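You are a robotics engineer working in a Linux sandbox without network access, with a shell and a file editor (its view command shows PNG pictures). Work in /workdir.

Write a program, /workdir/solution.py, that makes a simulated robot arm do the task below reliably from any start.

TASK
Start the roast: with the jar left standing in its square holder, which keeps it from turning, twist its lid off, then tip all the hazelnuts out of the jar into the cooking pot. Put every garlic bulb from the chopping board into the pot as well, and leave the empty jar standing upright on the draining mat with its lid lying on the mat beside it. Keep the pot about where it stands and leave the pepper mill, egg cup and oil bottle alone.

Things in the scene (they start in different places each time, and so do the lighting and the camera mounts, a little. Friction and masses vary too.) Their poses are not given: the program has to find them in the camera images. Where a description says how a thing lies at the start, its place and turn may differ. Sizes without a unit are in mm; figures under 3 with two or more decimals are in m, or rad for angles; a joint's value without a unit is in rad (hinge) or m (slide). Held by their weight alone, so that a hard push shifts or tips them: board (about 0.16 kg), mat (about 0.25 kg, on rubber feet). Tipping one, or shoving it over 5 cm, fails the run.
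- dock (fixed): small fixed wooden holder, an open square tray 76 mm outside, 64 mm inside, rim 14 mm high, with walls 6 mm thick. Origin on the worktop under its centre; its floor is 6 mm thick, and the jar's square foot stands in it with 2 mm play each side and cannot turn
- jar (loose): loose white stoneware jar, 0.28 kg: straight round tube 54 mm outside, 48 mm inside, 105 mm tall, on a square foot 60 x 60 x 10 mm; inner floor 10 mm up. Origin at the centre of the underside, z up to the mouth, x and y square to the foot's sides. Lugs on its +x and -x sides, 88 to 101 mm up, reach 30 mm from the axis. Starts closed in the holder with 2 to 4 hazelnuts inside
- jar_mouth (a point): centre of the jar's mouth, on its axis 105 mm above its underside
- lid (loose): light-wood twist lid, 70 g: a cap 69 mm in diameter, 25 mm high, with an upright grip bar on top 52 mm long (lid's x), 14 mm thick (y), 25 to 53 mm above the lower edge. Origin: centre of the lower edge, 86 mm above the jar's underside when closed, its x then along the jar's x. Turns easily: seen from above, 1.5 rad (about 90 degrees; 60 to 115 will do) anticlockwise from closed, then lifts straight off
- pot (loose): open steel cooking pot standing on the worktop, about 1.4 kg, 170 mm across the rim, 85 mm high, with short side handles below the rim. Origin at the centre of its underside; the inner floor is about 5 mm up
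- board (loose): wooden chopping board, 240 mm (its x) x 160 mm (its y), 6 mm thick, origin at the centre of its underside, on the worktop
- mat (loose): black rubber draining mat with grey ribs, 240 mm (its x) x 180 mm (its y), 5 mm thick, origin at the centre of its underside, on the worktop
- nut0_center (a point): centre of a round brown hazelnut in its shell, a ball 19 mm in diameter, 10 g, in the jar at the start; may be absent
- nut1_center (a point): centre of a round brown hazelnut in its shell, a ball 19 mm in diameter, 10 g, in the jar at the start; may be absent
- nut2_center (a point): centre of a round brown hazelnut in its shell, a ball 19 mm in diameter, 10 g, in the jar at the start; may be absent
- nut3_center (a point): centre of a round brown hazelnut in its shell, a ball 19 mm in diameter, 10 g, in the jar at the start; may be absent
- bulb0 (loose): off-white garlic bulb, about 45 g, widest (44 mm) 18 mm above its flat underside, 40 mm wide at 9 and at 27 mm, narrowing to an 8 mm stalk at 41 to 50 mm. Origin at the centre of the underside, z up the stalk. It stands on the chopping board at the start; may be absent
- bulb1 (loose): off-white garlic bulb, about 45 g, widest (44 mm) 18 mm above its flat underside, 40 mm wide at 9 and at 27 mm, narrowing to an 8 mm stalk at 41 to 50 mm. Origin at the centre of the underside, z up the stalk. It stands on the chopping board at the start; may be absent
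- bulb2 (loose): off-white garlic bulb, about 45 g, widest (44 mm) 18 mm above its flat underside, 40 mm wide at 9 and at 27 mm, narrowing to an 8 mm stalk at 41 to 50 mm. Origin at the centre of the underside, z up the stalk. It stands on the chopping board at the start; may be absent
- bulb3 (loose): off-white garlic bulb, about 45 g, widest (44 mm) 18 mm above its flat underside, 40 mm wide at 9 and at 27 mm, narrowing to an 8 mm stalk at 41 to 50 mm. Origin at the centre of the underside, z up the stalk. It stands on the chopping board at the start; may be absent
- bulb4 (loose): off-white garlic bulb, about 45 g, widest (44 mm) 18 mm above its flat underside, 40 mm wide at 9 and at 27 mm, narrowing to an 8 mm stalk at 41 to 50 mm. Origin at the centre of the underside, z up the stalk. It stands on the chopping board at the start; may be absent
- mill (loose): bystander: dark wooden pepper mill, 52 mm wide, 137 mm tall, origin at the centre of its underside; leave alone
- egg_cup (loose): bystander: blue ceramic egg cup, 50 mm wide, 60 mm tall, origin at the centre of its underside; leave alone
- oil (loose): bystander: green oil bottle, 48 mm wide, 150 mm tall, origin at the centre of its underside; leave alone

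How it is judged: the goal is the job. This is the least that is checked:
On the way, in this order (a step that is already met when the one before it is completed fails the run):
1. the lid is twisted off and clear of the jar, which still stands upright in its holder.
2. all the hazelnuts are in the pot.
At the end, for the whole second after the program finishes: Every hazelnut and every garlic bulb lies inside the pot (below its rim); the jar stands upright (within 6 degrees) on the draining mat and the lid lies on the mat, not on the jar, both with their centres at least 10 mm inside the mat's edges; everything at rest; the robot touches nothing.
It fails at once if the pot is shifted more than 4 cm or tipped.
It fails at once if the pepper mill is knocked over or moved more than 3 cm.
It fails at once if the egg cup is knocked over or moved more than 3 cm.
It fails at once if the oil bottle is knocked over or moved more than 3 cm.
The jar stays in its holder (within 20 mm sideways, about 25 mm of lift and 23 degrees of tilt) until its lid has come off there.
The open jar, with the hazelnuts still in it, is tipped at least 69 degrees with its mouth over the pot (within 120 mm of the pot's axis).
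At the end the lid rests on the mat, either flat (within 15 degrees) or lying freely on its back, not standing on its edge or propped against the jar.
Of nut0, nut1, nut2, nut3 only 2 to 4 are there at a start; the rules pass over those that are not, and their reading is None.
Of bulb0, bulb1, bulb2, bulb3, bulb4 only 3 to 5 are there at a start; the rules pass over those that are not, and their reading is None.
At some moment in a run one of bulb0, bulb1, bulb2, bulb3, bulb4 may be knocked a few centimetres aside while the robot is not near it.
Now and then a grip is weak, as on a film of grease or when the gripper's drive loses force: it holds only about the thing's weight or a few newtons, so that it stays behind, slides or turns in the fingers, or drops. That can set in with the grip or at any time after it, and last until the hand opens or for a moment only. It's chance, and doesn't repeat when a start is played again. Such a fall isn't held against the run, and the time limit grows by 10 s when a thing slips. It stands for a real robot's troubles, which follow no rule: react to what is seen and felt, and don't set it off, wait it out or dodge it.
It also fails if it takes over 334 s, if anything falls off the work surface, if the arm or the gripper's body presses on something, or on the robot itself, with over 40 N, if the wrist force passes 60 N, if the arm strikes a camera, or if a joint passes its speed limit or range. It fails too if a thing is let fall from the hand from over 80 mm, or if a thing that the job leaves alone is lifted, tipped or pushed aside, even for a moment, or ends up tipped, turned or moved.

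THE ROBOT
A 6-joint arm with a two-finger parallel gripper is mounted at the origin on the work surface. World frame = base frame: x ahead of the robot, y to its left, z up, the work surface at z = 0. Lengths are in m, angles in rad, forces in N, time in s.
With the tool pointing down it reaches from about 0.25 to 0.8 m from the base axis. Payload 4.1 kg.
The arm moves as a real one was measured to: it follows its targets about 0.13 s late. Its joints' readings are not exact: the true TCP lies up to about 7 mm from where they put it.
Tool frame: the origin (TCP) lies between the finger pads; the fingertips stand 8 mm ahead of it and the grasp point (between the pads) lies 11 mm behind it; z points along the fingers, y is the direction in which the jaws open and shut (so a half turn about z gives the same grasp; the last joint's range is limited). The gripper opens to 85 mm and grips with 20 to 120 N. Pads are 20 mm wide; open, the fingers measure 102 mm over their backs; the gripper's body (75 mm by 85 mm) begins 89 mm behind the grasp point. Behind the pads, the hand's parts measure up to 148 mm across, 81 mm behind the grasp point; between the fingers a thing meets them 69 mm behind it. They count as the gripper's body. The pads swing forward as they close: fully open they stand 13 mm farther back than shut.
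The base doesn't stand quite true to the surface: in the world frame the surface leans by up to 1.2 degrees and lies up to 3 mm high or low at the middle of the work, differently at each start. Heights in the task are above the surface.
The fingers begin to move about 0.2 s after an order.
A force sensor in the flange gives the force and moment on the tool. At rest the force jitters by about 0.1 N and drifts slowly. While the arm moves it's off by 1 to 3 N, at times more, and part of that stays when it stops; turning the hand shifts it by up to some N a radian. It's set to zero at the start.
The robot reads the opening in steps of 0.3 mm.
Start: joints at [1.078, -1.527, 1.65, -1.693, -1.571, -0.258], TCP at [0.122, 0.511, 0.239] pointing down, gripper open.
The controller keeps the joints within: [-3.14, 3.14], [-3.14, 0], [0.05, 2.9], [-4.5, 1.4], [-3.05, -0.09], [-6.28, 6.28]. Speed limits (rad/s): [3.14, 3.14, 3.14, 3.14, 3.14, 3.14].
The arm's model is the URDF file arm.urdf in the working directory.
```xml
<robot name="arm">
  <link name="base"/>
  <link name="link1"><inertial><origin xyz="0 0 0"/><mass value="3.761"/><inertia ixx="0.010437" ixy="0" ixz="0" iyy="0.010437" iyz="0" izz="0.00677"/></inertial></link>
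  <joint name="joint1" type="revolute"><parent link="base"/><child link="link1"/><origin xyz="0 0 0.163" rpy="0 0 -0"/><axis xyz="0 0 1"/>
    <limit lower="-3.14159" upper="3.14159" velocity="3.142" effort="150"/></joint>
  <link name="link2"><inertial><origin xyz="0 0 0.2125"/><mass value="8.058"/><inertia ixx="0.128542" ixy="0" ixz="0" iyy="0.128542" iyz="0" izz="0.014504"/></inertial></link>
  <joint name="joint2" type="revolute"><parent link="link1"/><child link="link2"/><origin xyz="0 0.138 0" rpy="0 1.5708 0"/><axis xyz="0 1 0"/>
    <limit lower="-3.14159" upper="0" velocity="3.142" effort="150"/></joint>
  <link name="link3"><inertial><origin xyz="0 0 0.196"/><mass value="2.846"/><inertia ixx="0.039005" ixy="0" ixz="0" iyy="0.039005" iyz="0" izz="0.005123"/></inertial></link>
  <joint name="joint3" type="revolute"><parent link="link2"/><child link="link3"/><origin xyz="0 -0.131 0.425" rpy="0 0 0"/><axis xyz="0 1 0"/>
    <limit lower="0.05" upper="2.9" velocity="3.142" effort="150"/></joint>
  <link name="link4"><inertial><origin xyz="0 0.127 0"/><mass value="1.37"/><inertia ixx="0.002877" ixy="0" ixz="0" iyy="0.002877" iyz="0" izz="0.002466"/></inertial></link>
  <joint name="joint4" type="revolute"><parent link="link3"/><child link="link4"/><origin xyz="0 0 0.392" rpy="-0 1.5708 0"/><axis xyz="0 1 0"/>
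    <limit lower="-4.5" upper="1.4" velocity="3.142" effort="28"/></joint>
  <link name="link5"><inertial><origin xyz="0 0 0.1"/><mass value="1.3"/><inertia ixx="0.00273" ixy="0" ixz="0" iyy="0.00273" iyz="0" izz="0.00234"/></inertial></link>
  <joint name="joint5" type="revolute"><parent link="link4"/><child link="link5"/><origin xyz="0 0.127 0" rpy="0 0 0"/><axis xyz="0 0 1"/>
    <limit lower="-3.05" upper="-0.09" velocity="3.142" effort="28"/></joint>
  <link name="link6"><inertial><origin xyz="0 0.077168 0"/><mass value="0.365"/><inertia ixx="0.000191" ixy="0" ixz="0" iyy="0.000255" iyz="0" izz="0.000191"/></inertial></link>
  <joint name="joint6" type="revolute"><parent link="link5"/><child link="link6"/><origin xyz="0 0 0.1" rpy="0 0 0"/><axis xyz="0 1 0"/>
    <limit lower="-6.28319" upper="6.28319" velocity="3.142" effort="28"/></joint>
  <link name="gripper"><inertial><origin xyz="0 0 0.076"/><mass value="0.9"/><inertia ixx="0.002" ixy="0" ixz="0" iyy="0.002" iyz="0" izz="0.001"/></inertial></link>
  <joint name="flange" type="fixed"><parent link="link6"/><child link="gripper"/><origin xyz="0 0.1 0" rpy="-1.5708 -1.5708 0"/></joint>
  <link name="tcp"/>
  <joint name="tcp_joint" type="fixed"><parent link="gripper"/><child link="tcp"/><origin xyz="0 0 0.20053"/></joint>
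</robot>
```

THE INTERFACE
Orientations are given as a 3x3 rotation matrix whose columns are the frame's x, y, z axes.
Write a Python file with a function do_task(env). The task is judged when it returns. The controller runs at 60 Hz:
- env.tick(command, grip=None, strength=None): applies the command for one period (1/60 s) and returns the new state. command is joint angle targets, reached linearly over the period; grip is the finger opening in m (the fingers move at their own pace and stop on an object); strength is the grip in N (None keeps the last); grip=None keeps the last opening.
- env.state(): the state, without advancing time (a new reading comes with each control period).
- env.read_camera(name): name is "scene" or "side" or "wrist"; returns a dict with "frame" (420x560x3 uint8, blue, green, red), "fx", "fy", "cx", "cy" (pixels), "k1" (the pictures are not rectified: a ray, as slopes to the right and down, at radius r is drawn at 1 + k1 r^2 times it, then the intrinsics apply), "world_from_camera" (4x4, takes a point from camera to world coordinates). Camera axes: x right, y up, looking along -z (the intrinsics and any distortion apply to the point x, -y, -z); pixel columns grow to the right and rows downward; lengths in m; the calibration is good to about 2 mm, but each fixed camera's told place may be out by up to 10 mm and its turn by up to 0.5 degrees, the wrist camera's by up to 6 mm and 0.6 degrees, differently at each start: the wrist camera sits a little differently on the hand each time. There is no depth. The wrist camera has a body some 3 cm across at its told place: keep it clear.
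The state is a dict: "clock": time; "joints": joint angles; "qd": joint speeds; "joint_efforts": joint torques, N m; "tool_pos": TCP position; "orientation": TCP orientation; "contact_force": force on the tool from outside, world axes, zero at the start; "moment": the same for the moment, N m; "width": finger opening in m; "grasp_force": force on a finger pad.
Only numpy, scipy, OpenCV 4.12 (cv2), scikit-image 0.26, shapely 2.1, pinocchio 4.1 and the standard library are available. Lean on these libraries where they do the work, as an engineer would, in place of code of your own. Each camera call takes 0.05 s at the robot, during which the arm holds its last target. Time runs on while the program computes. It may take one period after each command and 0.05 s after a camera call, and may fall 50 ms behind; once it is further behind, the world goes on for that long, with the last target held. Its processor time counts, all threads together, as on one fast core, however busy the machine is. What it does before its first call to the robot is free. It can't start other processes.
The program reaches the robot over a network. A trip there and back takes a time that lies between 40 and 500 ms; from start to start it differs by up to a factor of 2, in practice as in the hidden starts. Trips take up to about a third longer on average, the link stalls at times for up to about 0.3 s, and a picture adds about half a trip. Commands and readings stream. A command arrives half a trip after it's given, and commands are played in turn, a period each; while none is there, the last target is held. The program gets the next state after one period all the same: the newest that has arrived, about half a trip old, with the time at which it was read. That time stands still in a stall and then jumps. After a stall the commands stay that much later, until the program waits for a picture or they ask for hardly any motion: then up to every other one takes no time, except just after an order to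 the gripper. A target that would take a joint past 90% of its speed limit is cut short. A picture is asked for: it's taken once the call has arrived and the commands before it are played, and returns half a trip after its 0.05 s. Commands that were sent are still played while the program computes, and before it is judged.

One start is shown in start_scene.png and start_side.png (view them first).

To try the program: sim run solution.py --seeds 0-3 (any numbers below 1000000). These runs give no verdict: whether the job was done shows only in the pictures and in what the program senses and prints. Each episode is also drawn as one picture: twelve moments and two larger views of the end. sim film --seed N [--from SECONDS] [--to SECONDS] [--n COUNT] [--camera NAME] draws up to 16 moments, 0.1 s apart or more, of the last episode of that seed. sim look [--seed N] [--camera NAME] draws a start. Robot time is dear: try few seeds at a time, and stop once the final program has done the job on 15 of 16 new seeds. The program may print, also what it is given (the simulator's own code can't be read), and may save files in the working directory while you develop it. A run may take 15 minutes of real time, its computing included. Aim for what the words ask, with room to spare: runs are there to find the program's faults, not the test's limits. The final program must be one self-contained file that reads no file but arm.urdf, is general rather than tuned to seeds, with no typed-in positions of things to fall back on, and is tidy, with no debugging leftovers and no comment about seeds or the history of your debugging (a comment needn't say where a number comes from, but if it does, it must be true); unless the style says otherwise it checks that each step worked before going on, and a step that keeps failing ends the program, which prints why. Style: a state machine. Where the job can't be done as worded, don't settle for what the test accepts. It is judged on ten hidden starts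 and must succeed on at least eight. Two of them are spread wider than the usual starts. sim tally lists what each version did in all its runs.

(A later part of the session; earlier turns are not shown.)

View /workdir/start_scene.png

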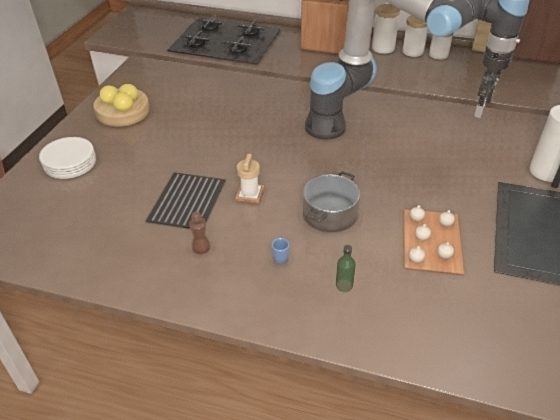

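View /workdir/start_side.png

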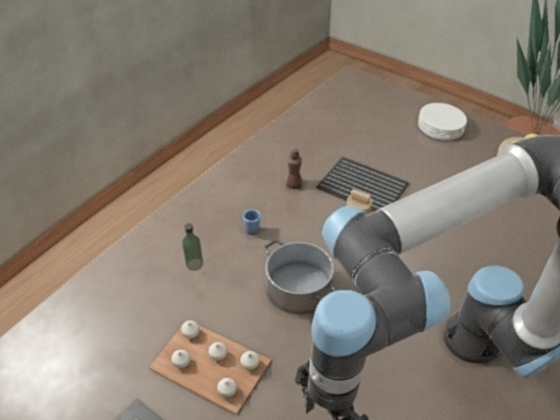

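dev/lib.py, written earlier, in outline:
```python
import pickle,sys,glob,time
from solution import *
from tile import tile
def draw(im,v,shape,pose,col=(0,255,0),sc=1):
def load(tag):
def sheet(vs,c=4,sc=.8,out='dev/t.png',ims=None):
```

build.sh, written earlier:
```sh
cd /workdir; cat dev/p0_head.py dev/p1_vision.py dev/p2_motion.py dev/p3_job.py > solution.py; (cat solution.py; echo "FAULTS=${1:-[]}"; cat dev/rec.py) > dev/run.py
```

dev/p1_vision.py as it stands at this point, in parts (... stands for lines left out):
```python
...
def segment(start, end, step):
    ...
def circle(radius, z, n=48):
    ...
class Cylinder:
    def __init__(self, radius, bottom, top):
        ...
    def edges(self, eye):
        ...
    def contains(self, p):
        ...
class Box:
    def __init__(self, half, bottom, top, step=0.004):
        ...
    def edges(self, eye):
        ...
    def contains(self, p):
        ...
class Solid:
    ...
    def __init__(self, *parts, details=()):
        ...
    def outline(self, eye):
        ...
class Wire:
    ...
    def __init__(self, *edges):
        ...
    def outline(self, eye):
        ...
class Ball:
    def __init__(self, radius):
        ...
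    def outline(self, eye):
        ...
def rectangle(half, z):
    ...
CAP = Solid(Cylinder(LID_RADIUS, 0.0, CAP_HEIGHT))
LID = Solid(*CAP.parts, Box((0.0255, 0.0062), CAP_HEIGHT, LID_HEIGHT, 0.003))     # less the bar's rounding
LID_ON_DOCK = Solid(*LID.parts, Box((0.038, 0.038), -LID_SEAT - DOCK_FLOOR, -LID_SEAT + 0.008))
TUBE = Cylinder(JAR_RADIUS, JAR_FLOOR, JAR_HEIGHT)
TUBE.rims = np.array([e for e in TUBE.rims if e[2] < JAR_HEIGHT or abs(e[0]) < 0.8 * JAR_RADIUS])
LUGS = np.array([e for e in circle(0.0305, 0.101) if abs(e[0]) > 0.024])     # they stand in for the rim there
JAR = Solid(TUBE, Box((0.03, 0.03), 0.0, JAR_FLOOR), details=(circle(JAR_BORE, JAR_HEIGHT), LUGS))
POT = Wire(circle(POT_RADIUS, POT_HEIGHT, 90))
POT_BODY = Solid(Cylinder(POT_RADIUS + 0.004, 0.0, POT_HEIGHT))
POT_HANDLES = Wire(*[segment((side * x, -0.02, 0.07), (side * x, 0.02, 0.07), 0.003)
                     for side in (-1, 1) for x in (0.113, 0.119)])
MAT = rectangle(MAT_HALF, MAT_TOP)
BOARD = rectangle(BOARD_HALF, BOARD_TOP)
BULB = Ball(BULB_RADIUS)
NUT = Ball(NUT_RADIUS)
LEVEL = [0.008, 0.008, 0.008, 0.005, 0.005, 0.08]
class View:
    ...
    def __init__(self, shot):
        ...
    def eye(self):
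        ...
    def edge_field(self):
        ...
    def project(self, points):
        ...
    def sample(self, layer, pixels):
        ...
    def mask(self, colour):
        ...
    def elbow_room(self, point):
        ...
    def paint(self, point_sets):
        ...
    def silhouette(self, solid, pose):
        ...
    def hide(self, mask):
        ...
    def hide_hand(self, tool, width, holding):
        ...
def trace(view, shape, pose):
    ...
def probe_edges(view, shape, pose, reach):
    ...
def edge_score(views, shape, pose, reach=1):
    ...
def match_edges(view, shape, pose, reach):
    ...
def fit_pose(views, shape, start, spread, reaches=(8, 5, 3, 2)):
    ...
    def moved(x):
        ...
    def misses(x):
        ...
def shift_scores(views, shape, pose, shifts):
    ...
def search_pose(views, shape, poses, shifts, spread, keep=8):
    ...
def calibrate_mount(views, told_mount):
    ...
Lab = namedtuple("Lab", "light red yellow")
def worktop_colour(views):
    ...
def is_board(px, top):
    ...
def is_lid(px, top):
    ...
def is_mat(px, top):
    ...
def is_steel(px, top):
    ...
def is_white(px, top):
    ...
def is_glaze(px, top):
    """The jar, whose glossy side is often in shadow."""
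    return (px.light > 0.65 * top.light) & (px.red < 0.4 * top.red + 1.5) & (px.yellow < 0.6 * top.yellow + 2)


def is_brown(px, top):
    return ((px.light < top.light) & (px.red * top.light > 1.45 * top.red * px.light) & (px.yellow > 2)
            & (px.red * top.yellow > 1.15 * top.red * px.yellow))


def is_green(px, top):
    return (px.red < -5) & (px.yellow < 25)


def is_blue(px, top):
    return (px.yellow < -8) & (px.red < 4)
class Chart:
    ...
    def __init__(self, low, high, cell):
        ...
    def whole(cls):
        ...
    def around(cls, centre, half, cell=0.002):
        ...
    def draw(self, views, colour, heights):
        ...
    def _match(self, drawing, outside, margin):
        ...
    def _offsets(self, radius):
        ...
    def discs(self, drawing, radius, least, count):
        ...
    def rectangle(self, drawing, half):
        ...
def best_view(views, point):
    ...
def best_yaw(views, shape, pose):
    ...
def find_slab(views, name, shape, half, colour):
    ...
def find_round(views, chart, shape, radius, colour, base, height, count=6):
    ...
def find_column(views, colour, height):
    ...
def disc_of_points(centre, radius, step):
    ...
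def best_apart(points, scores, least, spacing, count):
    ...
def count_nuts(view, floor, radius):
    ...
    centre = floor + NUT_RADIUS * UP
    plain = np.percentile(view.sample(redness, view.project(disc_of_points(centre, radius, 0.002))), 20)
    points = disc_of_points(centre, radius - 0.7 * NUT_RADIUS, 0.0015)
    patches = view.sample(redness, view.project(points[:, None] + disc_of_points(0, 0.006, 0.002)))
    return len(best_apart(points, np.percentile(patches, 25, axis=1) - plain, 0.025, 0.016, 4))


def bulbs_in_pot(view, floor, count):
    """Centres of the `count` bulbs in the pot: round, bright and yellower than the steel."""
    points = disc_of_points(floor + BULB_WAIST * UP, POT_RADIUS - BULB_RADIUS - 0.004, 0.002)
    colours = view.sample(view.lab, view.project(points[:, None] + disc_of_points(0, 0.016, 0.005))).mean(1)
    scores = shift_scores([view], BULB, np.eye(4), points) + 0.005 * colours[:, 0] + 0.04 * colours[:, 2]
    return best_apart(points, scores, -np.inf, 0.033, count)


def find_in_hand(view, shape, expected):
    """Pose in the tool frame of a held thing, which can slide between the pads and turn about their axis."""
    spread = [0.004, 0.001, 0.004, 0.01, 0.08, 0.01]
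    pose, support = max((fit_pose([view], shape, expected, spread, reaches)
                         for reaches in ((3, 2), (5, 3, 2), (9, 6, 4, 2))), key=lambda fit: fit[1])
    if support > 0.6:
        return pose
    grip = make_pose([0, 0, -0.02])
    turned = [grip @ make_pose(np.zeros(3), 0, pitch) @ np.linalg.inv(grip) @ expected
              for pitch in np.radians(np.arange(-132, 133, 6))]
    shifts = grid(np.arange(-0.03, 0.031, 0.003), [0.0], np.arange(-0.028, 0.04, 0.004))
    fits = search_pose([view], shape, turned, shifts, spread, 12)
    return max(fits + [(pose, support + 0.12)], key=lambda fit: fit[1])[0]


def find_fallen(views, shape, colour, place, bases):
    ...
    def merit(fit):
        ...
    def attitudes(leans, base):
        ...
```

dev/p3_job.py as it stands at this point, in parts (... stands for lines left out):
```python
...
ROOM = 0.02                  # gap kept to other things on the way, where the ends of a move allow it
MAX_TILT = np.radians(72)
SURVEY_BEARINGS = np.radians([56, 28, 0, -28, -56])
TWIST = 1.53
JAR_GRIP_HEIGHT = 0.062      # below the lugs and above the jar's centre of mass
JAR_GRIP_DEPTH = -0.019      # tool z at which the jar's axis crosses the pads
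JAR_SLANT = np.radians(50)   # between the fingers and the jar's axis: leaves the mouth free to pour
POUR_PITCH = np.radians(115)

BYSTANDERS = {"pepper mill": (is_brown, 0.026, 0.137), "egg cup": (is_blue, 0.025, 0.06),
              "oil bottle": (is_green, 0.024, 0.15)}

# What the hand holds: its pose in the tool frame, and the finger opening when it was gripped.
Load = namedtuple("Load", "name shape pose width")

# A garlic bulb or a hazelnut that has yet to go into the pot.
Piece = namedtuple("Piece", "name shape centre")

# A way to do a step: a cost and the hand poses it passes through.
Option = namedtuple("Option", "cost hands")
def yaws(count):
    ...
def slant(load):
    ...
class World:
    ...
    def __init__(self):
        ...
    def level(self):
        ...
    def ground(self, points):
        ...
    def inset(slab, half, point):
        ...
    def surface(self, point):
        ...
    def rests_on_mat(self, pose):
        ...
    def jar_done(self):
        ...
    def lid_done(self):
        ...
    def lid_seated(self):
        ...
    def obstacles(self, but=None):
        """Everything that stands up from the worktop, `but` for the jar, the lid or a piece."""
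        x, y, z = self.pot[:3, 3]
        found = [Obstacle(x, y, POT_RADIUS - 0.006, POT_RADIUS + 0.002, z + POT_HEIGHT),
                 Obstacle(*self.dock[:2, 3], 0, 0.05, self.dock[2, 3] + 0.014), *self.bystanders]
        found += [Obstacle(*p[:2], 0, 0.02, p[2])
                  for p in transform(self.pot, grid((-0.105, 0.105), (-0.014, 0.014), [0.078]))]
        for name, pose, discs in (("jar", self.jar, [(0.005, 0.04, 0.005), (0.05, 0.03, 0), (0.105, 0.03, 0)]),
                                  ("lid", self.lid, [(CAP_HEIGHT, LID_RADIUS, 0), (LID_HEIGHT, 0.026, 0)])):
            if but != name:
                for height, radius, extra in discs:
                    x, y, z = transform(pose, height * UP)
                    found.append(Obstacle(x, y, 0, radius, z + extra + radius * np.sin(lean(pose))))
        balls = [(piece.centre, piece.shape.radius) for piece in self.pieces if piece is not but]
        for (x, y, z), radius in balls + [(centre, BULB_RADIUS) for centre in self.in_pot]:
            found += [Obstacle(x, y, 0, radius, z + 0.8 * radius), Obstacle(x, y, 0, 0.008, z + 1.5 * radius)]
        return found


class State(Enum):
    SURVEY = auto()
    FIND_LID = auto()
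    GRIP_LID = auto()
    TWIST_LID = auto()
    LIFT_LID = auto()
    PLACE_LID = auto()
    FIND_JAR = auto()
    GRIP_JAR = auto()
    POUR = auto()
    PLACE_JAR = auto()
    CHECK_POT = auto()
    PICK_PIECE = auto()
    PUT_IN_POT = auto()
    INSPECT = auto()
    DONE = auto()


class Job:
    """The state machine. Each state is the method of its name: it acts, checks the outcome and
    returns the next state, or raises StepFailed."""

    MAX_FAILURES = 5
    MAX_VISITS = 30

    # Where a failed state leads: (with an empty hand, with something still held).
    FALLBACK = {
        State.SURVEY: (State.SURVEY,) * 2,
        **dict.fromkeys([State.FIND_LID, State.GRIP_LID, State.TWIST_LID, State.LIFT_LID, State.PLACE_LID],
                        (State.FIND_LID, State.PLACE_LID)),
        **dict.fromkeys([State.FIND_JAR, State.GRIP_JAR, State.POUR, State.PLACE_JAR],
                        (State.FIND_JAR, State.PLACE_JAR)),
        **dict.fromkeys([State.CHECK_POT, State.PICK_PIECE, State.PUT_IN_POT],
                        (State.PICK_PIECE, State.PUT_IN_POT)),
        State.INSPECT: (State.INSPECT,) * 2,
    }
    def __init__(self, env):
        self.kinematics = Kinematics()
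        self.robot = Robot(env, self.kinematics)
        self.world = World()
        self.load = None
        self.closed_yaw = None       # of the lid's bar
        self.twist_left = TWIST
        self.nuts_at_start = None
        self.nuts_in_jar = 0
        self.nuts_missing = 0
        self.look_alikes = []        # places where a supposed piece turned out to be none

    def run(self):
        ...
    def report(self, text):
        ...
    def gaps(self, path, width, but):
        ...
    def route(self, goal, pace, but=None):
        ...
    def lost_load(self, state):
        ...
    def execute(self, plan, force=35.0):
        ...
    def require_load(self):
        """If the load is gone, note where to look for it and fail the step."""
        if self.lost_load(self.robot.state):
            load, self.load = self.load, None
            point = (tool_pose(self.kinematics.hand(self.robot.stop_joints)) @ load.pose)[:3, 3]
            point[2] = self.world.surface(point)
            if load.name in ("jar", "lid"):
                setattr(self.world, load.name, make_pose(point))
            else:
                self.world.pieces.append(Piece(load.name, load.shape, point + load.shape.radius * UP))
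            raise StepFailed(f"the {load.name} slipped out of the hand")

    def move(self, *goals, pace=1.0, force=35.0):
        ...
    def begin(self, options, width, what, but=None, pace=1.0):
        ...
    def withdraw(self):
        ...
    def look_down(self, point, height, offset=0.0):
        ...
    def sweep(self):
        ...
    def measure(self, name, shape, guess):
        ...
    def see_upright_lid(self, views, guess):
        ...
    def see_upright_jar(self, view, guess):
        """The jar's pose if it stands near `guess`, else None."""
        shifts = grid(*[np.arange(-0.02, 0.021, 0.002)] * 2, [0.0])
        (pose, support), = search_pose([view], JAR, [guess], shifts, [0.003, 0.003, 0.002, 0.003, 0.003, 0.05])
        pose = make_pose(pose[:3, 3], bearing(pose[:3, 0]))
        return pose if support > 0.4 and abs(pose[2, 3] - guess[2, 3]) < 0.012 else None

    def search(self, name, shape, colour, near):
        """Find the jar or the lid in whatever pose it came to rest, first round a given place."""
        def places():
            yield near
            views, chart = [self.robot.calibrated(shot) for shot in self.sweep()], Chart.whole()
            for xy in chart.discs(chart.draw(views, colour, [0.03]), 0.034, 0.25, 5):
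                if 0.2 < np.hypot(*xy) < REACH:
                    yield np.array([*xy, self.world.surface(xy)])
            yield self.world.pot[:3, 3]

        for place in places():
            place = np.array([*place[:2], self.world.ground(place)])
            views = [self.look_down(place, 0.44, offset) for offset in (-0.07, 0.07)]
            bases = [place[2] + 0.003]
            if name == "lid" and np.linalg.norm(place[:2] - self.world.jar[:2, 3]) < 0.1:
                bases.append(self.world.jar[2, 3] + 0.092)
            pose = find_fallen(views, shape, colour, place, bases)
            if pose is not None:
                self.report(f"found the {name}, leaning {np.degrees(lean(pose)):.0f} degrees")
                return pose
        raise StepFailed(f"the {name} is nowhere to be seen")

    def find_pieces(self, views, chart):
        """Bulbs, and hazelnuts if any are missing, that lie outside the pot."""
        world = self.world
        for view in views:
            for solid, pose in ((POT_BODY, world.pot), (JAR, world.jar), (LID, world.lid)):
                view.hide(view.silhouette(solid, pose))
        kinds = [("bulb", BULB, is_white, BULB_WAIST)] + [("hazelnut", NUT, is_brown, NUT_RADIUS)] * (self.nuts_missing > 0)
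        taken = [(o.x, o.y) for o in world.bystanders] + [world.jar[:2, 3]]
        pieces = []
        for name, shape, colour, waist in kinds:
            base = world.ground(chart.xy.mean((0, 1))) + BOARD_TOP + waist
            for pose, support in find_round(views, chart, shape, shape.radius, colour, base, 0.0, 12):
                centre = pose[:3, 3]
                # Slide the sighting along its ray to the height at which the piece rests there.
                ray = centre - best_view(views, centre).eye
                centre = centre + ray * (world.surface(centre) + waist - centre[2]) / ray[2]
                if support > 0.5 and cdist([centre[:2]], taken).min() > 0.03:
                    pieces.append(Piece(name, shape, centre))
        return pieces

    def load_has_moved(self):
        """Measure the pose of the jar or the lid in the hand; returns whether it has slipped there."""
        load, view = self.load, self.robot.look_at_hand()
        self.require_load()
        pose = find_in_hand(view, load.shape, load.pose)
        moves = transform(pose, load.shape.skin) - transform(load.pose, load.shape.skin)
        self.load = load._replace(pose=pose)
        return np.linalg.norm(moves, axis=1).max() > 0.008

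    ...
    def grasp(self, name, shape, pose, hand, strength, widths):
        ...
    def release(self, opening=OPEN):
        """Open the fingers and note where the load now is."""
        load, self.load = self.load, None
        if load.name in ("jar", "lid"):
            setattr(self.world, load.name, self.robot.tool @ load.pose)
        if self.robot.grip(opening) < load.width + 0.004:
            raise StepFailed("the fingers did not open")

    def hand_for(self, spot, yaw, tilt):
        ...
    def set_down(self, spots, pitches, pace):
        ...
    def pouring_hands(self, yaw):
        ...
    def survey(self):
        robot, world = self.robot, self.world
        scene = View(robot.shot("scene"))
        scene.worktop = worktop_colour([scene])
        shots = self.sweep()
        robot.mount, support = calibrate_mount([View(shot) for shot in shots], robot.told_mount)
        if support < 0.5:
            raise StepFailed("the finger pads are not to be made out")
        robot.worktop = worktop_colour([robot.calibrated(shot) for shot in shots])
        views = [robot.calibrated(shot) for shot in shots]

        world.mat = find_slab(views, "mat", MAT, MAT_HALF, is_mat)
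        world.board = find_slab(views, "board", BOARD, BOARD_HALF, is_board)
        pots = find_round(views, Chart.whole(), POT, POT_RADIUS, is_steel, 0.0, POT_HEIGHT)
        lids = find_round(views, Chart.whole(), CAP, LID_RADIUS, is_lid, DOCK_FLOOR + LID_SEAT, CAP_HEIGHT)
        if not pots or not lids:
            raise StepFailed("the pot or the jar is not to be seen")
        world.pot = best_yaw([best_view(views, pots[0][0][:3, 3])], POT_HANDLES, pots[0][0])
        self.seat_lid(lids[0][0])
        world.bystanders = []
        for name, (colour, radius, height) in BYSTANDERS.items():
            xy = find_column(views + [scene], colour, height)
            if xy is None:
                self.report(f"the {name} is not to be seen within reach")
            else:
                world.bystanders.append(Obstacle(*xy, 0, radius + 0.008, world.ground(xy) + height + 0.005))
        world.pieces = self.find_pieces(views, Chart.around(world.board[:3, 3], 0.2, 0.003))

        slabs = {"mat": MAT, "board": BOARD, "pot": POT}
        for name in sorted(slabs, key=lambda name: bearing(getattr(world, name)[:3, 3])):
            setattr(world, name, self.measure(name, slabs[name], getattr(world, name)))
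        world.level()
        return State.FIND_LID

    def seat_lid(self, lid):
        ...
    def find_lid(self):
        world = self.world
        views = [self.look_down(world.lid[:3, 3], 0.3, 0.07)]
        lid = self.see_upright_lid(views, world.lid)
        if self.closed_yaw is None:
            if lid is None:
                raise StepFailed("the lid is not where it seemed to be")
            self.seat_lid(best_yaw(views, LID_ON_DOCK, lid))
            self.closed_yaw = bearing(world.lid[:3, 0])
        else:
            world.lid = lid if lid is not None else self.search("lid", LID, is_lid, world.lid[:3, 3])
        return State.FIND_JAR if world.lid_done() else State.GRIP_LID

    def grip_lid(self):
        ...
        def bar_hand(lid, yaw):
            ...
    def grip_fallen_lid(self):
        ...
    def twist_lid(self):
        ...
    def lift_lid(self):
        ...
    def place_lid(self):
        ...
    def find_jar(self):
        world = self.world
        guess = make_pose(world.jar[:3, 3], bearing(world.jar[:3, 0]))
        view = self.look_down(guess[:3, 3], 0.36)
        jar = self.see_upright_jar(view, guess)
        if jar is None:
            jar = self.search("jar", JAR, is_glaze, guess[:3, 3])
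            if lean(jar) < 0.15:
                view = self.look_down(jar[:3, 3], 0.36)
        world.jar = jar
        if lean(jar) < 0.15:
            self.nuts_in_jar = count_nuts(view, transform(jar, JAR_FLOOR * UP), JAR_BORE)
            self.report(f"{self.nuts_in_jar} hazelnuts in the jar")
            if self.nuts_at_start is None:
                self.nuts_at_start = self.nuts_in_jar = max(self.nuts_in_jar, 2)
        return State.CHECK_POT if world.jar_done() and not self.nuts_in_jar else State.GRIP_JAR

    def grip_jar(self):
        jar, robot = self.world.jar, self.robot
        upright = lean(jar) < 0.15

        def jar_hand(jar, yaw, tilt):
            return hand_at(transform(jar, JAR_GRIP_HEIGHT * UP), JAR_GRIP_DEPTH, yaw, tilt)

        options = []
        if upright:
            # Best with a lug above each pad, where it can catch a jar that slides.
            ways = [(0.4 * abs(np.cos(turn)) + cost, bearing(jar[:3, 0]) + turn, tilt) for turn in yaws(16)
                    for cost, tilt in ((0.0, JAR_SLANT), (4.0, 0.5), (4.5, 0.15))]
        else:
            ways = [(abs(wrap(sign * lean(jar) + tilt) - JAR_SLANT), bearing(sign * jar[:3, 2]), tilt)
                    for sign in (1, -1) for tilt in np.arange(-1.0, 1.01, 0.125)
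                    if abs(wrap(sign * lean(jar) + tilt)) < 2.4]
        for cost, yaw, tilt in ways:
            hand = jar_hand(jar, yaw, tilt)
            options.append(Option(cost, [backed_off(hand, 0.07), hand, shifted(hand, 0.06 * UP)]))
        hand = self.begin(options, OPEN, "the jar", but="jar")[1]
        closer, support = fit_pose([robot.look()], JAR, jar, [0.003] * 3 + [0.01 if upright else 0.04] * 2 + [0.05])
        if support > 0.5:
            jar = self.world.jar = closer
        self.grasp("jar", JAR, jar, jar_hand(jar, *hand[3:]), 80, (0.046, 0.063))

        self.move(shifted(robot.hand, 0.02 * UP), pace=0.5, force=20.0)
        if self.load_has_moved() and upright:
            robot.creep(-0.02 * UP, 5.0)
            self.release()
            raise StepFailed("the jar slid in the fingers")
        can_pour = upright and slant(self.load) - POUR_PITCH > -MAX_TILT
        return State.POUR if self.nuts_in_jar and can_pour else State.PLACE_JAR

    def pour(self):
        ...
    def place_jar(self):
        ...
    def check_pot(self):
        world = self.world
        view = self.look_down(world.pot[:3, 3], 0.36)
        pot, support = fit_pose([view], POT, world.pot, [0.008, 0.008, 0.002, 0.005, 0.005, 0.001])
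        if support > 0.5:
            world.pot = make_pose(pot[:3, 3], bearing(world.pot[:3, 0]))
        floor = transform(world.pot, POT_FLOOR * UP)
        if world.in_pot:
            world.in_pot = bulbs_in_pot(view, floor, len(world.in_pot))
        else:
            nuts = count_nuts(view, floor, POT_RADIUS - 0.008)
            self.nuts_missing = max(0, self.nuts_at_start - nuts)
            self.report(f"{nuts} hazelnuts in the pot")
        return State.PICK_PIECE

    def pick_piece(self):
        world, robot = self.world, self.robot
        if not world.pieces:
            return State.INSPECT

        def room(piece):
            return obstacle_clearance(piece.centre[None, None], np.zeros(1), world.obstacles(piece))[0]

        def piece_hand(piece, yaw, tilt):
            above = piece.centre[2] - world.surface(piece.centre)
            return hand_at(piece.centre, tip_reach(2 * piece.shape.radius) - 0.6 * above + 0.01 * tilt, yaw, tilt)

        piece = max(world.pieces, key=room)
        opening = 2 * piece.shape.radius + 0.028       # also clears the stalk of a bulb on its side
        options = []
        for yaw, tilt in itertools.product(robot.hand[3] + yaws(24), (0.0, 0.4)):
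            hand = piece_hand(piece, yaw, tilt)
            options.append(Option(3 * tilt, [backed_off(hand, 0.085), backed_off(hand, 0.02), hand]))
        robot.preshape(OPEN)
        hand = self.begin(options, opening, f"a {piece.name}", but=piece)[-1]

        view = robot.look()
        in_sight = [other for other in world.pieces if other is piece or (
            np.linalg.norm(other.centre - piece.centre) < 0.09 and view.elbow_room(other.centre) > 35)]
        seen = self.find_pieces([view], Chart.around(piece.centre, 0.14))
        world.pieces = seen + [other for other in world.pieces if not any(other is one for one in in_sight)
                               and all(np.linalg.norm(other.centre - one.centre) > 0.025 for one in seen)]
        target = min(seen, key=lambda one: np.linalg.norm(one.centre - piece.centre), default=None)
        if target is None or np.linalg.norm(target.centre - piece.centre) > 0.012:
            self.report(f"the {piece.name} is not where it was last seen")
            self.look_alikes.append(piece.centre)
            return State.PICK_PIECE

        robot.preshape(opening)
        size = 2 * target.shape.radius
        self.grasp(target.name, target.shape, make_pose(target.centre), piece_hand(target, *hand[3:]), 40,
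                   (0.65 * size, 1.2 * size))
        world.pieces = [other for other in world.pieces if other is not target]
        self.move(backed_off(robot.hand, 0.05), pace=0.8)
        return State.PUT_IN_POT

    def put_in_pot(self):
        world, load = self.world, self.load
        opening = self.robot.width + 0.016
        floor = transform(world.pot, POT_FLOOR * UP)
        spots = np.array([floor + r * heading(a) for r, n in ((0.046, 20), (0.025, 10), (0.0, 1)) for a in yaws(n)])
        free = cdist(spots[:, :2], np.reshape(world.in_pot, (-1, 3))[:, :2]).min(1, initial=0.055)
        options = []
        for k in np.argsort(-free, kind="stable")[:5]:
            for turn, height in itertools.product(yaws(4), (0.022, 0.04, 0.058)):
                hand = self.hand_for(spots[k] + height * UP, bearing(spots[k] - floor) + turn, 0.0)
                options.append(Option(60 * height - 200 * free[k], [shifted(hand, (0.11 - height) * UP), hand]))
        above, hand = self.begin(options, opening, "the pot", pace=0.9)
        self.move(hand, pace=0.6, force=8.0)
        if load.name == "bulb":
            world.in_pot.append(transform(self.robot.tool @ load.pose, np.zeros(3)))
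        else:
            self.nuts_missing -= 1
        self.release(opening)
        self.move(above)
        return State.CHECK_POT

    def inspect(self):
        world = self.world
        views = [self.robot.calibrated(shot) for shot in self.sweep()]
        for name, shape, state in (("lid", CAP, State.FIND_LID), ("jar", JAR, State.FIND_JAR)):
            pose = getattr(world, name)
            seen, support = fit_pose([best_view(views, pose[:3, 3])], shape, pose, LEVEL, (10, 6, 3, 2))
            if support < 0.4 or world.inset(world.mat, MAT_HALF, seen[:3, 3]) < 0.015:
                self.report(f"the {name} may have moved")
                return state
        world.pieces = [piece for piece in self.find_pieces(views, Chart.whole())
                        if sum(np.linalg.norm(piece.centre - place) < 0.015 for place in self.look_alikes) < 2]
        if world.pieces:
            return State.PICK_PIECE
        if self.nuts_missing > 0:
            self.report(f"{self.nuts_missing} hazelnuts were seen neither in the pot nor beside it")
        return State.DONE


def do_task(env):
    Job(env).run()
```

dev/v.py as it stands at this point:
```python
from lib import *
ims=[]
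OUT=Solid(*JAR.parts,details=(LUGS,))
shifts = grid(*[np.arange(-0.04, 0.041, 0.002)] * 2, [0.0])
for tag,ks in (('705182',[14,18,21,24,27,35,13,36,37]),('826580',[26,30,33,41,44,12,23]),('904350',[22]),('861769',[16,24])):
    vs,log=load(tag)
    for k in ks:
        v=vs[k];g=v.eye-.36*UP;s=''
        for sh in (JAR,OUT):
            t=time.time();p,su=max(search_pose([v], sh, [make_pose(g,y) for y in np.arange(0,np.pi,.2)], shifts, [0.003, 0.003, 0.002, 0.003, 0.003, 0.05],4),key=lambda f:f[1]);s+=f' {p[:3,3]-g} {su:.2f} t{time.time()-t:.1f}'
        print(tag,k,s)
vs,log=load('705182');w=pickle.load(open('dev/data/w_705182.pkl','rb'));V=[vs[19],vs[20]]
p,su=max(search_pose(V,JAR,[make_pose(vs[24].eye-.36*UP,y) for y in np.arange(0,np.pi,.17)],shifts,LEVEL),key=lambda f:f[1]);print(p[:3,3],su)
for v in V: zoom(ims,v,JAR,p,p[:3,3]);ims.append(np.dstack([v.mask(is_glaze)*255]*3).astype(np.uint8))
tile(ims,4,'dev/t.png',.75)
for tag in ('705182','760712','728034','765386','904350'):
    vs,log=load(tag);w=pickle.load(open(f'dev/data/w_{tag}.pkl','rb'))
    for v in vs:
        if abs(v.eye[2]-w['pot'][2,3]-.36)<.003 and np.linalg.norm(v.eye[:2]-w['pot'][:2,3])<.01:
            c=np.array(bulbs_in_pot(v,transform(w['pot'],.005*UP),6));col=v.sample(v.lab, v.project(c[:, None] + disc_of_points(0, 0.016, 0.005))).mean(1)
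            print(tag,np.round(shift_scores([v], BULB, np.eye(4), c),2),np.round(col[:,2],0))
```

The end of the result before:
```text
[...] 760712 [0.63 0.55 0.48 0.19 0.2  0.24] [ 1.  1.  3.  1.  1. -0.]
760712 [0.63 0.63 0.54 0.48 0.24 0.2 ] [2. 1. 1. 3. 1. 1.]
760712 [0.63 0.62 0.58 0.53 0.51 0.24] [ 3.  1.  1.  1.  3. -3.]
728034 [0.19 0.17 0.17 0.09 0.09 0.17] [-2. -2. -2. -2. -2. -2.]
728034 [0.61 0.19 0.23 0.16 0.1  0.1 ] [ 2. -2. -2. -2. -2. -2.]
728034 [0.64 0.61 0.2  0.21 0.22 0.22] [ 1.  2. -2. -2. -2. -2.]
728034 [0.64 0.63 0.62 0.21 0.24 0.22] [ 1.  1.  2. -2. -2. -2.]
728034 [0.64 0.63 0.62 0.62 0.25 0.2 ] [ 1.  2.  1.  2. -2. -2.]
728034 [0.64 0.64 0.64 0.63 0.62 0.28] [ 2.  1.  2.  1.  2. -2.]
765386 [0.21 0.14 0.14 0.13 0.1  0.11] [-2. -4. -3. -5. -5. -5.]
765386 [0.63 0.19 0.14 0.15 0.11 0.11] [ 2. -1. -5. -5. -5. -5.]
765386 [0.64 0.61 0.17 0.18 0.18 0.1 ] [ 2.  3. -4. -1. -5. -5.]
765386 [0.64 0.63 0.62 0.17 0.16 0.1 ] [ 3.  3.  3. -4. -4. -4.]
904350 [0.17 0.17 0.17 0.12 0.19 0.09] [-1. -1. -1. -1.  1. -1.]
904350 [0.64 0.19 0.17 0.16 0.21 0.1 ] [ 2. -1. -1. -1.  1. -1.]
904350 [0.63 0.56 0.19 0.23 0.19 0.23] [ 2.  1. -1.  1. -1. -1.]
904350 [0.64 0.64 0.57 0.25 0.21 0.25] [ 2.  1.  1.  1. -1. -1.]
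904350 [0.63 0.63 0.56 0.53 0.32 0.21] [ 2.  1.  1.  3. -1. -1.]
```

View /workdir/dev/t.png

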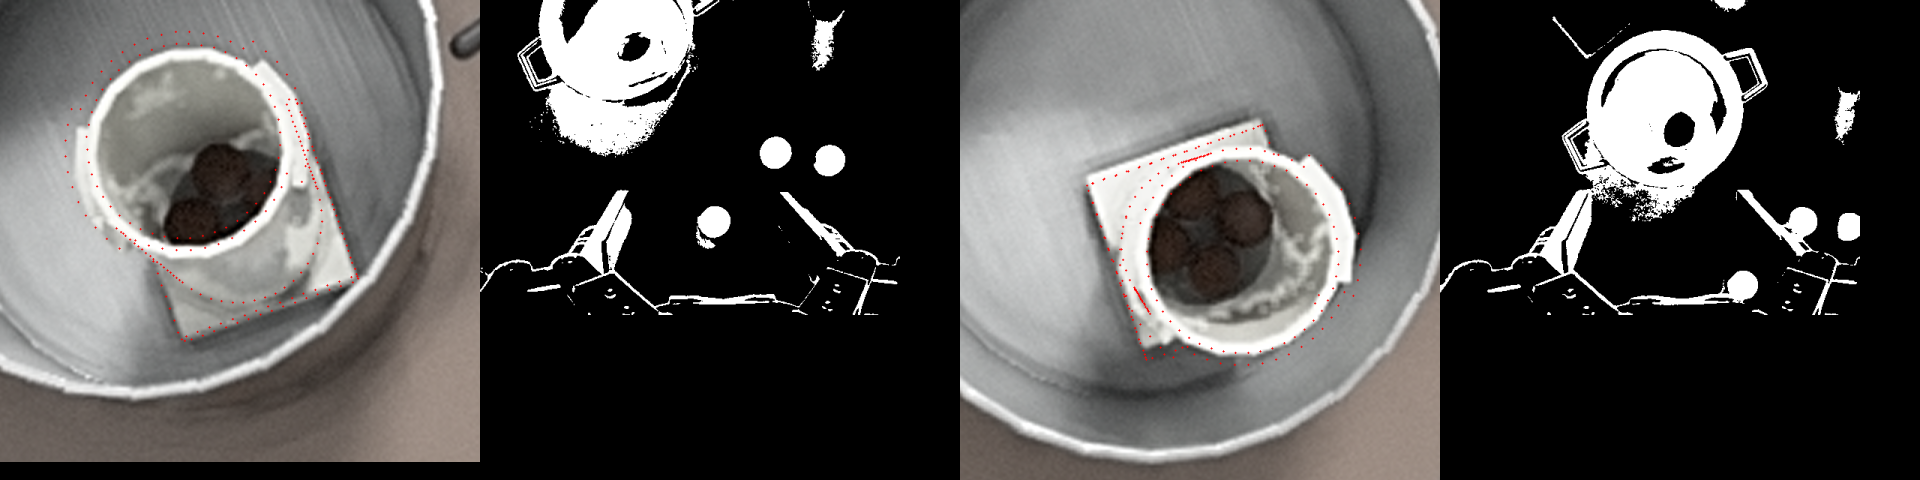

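```bash
cd /workdir; python - <<'E'
s=open('dev/p1_vision.py').read()
s=s.replace('''    """The jar, whose glossy side is often in shadow."""
    return (px.light > 0.65 * top.light) & (px.red < 0.4 * top.red + 1.5) & (px.yellow < 0.6 * top.yellow + 2)
''','''    """The jar, whose glossy side is often in shadow, with its dark inside filled in."""
    pale = (px.light > 0.65 * top.light) & (px.red < 0.4 * top.red + 1.5) & (px.yellow < 0.6 * top.yellow + 2)
    pale = cv2.morphologyEx(pale.astype(np.uint8), cv2.MORPH_OPEN, np.ones((7, 7), np.uint8))
    return cv2.morphologyEx(pale, cv2.MORPH_CLOSE, np.ones((45, 45), np.uint8))
''')
s=s.replace("def is_green(",'''def is_nut(px, top):
    return is_brown(px, top) & ~is_board(px, top)


def is_green(''')
s=s.replace("POT = Wire(","JAR_OUTSIDE = Solid(*JAR.parts, details=(LUGS,))     # all that shows of it when it is overexposed\nPOT = Wire(")
a=s.index("def bulbs_in_pot");b=s.index("def find_in_hand")
s=s[:a]+'''def bulbs_in_pot(view, floor):
    """Centres of the bulbs in the pot, by their round outlines."""
    points = disc_of_points(floor + BULB_WAIST * UP, POT_RADIUS - BULB_RADIUS - 0.004, 0.0015)
    return best_apart(points, shift_scores([view], BULB, np.eye(4), points), 0.4, 0.033, 5)


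'''+s[b:]
open('dev/p1_vision.py','w').write(s)

s=open('dev/p3_job.py').read()
s=s.replace("""            point = (tool_pose(self.kinematics.hand(self.robot.stop_joints)) @ load.pose)[:3, 3]
            point[2] = self.world.surface(point)
            if load.name in ("jar", "lid"):
                setattr(self.world, load.name, make_pose(point))
            else:
                self.world.pieces.append(Piece(load.name, load.shape, point + load.shape.radius * UP))
""","""            if load.name in ("jar", "lid"):
                point = (tool_pose(self.kinematics.hand(self.robot.stop_joints)) @ load.pose)[:3, 3]
                setattr(self.world, load.name, make_pose([*point[:2], self.world.surface(point)]))
""")
s=s.replace("""        **dict.fromkeys([State.CHECK_POT, State.PICK_PIECE, State.PUT_IN_POT],
                        (State.PICK_PIECE, State.PUT_IN_POT)),
""","""        **dict.fromkeys([State.CHECK_POT, State.PICK_PIECE, State.PUT_IN_POT],
                        (State.CHECK_POT, State.PUT_IN_POT)),
""")
a=s.index("        shifts = grid(*[np.arange(-0.02, 0.021");b=s.index("    def search(")
s=s[:a]+'''        shifts = grid(*[np.arange(-0.04, 0.041, 0.002)] * 2, [0.0])
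        turned = [guess @ make_pose(np.zeros(3), yaw) for yaw in np.arange(0.2, np.pi, 0.2)]
        for poses, shape in itertools.product(([guess], turned), (JAR, JAR_OUTSIDE)):
            fits = search_pose([view], shape, poses, shifts, [0.003, 0.003, 0.002, 0.003, 0.003, 0.05], 4)
            pose, support = max(fits, key=lambda fit: fit[1])
            if support > 0.6 and abs(pose[2, 3] - guess[2, 3]) < 0.012:
                return make_pose(pose[:3, 3], bearing(pose[:3, 0]))
        return None

'''+s[b:]
s=s.replace("""            jar = self.search("jar", JAR, is_glaze, guess[:3, 3])
            if lean(jar) < 0.15:
                view = self.look_down(jar[:3, 3], 0.36)
        world.jar = jar
        if lean(jar) < 0.15:
""","""            jar = self.search("jar", JAR, is_glaze, guess[:3, 3])
        world.jar = jar
        if lean(jar) < 0.15:
            if np.linalg.norm(view.eye[:2] - jar[:2, 3]) > 0.012:
                view = self.look_down(jar[:3, 3], 0.36)
""")
s=s.replace("""        closer, support = fit_pose([robot.look()], JAR, jar, [0.003] * 3 + [0.01 if upright else 0.04] * 2 + [0.05])
""","""        (closer, support), = search_pose([robot.look()], JAR, [jar], grid(*[np.arange(-0.008, 0.009, 0.002)] * 2, [0.0]),
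                                         [0.003] * 3 + [0.01 if upright else 0.04] * 2 + [0.05])
""")
# pieces
a=s.index("    def find_pieces");b=s.index("    def load_has_moved")
s=s[:a]+'''    def find_pieces(self, views, chart, kind):
        """The bulbs, or the hazelnuts, that lie outside the pot."""
        world = self.world
        shape, colour, waist = PIECES[kind]
        for view in views:
            for solid, pose in ((POT_BODY, world.pot), (JAR, world.jar), (LID, world.lid)):
                view.hide(view.silhouette(solid, pose))
        taken = [(o.x, o.y) for o in world.bystanders] + [world.jar[:2, 3]]
        base = world.ground(chart.xy.mean((0, 1))) + BOARD_TOP / 2 + waist
        pieces = []
        for pose, support in find_round(views, chart, shape, shape.radius, colour, base, 0.0, 12):
            centre = pose[:3, 3]
            # Slide the sighting along its ray to the height at which the piece rests there.
            ray = centre - best_view(views, centre).eye
            centre = centre + ray * (world.surface(centre) + waist - centre[2]) / ray[2]
            if support > 0.5 and cdist([centre[:2]], taken).min() > 0.035:
                pieces.append(Piece(kind, shape, centre))
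        return pieces

'''+s[b:]
s=s.replace("# What the hand holds:",'''# Per kind of piece: its shape, its colour and the height of its centre.
PIECES = {"bulb": (BULB, is_white, BULB_WAIST), "hazelnut": (NUT, is_nut, NUT_RADIUS)}

# What the hand holds:''')
s=s.replace("Chart.around(world.board[:3, 3], 0.2, 0.003))",'Chart.around(world.board[:3, 3], 0.2, 0.003), "bulb")\n        self.bulbs_at_start = len(world.pieces)')
s=s.replace("Chart.around(piece.centre, 0.14))","Chart.around(piece.centre, 0.14), piece.name)")
s=s.replace("""        self.nuts_missing = 0
""","""        self.nuts_in_pot = 0
        self.bulbs_at_start = 0
        self.rechecked = set()       # things that the inspection doubted and a closer look has settled
""")
a=s.index("        if world.in_pot:\n");b=s.index("    def pick_piece")
s=s[:a]+'''        world.in_pot = bulbs_in_pot(view, floor)
        self.nuts_in_pot = max(self.nuts_in_pot, count_nuts(view, floor, POT_RADIUS - 0.008))
        self.report(f"{self.nuts_in_pot} hazelnuts and {len(world.in_pot)} bulbs in the pot")
        return State.PICK_PIECE

'''+s[b:]
a=s.index('        if load.name == "bulb":');b=s.index("        self.release(opening)\n        self.move(above)")
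s=s[:a]+s[b:]
s=s.replace("        world, load = self.world, self.load\n        opening = self.robot","        world = self.world\n        opening = self.robot")
a=s.index("        piece = max(world.pieces, key=room)");b=s.index("        view = robot.look()\n        in_sight")
s=s[:a]+'''        def approach(piece, opening):
            options = []
            for yaw, tilt in itertools.product(robot.hand[3] + yaws(24), (0.0, 0.3, 0.6)):
                hand = piece_hand(piece, yaw, tilt)
                options.append(Option(4 * tilt, [backed_off(hand, back) for back in (0.085, 0.05, 0.025, 0.0)]))
            return self.begin(options, opening, f"a {piece.name}", but=piece)[-1]

        piece = max(world.pieces, key=room)
        opening = 2 * piece.shape.radius + 0.028       # also clears the stalk of a bulb on its side
        robot.preshape(OPEN)
        try:
            hand = approach(piece, opening)
        except StepFailed:
            opening -= 0.016
            world.pieces = [other for other in world.pieces if other is not piece]      # until it is seen again
            hand = approach(piece, opening)

'''+s[b:]
a=s.index("            if support < 0.4 or world.inset");b=s.index("def do_task")
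s=s[:a]+'''            if name not in self.rechecked and (support < 0.4 or np.linalg.norm((seen - pose)[:2, 3]) > 0.02):
                self.rechecked.add(name)
                self.report(f"the {name} may have moved")
                return state
        for kind in ["bulb"] + ["hazelnut"] * (self.nuts_in_pot < self.nuts_at_start):
            world.pieces = [piece for piece in self.find_pieces(views, Chart.whole(), kind)
                            if sum(np.linalg.norm(piece.centre - place) < 0.015 for place in self.look_alikes) < 2]
            if world.pieces:
                return State.PICK_PIECE
        if self.nuts_in_pot < self.nuts_at_start or len(world.in_pot) < self.bulbs_at_start:
            self.report("fewer things were counted in the pot than at the start, but none lies outside it")
        return State.DONE


'''+s[b:]
open('dev/p3_job.py','w').write(s)
E
sh dev/build.sh "[['pour',1,5.5,'loose'],['lift_lid',1,0.7,'drop'],['place_jar',2,1.5,'drop']]"; cat > dev/v.py <<'E'
from lib import *
vs,log=load('705182');w=pickle.load(open('dev/data/w_705182.pkl','rb'))
for ks in ((19,20),(22,23)):
    t=time.time();V=[vs[k] for k in ks];pl=(V[0].eye+V[1].eye)/2-.44*UP;p=find_fallen(V,JAR,is_glaze,pl,[pl[2]+.003]);print(p[:3,3],lean(p),time.time()-t)
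E
python dev/v.py; sim run dev/run.py --seeds 8-9
```

```text
[ 0.4912 -0.0498  0.0026] 0.009430607520115694 0.6089253425598145
[ 0.4904 -0.0502  0.0024] 0.009657867680903754 0.6187098026275635
seed 8: ran (251.69 s, 6.14 s of it while the program computed)
  peaks (forces smoothed over 0.04 s; joint_speed as a share of its limit): {'wrist_N': 18.56, 'joint_speed': 0.63}
  printed:
       >> inject ['lift_lid', 1, 0.7, 'drop'] t=26.1 [0.4246 0.1037 0.1374]
    [ 28.0 s] PLACE_LID failed: the lid slipped out of the hand
    [ 36.4 s] found the lid, leaning 0 degrees
    [ 41.9 s] LIFT_LID failed: the lid slipped out of the hand
    [ 49.1 s] found the lid, leaning 0 degrees
    [ 67.6 s] 3 hazelnuts in the jar
       >> inject ['pour', 1, 5.5, 'loose'] t=79.6 [ 0.4759 -0.0508  0.1346]
         loose 0.0534 0.050374 83.5
    [ 80.0 s] POUR failed: a move is out of reach
         loose 0.0537 0.053487 16.1
         loose 0.0543 0.054053 6.6
         loose 0.0543 0.054335999999999995 2.9
         loose 0.0543 0.054335999999999995 2.9
         loose 0.0543 0.054335999999999995 2.9
         loose 0.0543 0.054335999999999995 3.3
    [ 90.6 s] 3 hazelnuts in the jar
    [103.1 s] POUR failed: a move is out of reach
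       >> inject ['place_jar', 2, 1.5, 'drop'] t=104.7 [ 0.5369 -0.2372  0.1535]
    [106.2 s] PLACE_JAR failed: the jar slipped out of the hand
    [113.4 s] found the jar, leaning 93 degrees
    [132.2 s] 0 hazelnuts in the jar
    [134.1 s] 0 hazelnuts and 0 bulbs in the pot
    [146.2 s] 0 hazelnuts and 1 bulbs in the pot
    [158.8 s] 0 hazelnuts and 2 bulbs in the pot
    [161.1 s] the bulb is not where it was last seen
    [171.6 s] 0 hazelnuts and 3 bulbs in the pot
    [183.4 s] 0 hazelnuts and 4 bulbs in the pot
    [194.8 s] 0 hazelnuts and 5 bulbs in the pot
    [217.5 s] 1 hazelnuts and 5 bulbs in the pot
    [228.5 s] 2 hazelnuts and 5 bulbs in the pot
    [240.3 s] 3 hazelnuts and 5 bulbs in the pot
    [250.2 s] done
    tag 694460 survey@0 find_lid@17 grip_lid@19 twist_lid@23 lift_lid@26 place_lid@27 find_lid@30 grip_lid@36 lift_lid@41 find_lid@44 grip_lid@49 lift_lid@53 place_lid@55 find_lid@63 find_jar@65 grip_jar@68 pour@73 place_jar@80 find_jar@88 grip_jar@91 pour@96 place_jar@103 find_jar@108 grip_jar@113 place_jar@122 find_jar@130 check_pot@132 pick_piece@134 put_in_pot@140 check_pot@145 pick_piece@146 put_in_pot@152 check_pot@157 pick_piece@159 pick_piece@161 put_in_pot@165 check_pot@170 pick_piece@172 put_in_pot@177 check_pot@182 pick_piece@183 put_in_pot@189 check_pot@193 pick_piece@195 inspect@195 pick_piece@204 put_in_pot@211 check_pot@216 pick_piece@218 put_in_pot@222 check_pot@227 pick_piece@228 put_in_pot@234 check_pot@239 pick_piece@240 inspect@240
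seed 9: ran (201.15 s, 4.98 s of it while the program computed)
  peaks (forces smoothed over 0.04 s; joint_speed as a share of its limit): {'wrist_N': 18.45, 'joint_speed': 0.62}
  printed:
       >> inject ['lift_lid', 1, 0.7, 'drop'] t=28.8 [ 0.6106 -0.3479  0.1431]
    [ 30.4 s] PLACE_LID failed: the lid slipped out of the hand
    [ 38.0 s] found the lid, leaning 0 degrees
    [ 58.6 s] 3 hazelnuts in the jar
       >> inject ['pour', 1, 5.5, 'loose'] t=70.8 [ 0.4194 -0.0185  0.1401]
         loose 0.0539 0.05094 84.4
    [ 72.0 s] POUR failed: a move is out of reach
         loose 0.0542 0.054053 12.8
         loose 0.0548 0.054619 5.7
         loose 0.0548 0.054902 0.9
    [ 75.5 s] the jar has shifted in the fingers
         loose 0.0548 0.054902 3.0
         loose 0.0548 0.054902 0.4
         loose 0.0548 0.054902 1.6
         loose 0.0548 0.054902 2.2
         loose 0.0548 0.054902 2.2
         loose 0.0548 0.054902 2.4
         loose 0.0548 0.054902 2.3
         loose 0.0548 0.054902 2.3
    [ 83.5 s] the jar was not felt to touch the mat
    [ 91.0 s] found the jar, leaning 0 degrees
    [ 93.4 s] 3 hazelnuts in the jar
    [106.0 s] POUR failed: a move is out of reach
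       >> inject ['place_jar', 2, 1.5, 'drop'] t=107.7 [0.4453 0.0061 0.1555]
    [109.5 s] PLACE_JAR failed: the jar slipped out of the hand
    [114.6 s] 3 hazelnuts in the jar
    [146.9 s] 0 hazelnuts in the jar
    [148.9 s] 3 hazelnuts and 0 bulbs in the pot
    [162.0 s] 3 hazelnuts and 1 bulbs in the pot
    [176.0 s] 3 hazelnuts and 2 bulbs in the pot
    [189.1 s] 3 hazelnuts and 3 bulbs in the pot
    [199.7 s] done
    tag 778866 survey@0 find_lid@18 grip_lid@21 twist_lid@25 lift_lid@28 place_lid@29 find_lid@31 grip_lid@38 lift_lid@43 place_lid@44 find_lid@54 find_jar@56 grip_jar@59 pour@65 place_jar@72 find_jar@85 grip_jar@93 pour@99 place_jar@106 find_jar@111 grip_jar@115 pour@121 place_jar@133 find_jar@145 check_pot@147 pick_piece@149 put_in_pot@155 check_pot@160 pick_piece@162 put_in_pot@168 check_pot@174 pick_piece@176 put_in_pot@182 check_pot@187 pick_piece@189 inspect@189
seed 8 drawn, picture: /workdir/pics/film_30_8.png
seed 9 drawn, picture: /workdir/pics/film_30_9.png
2 run
```

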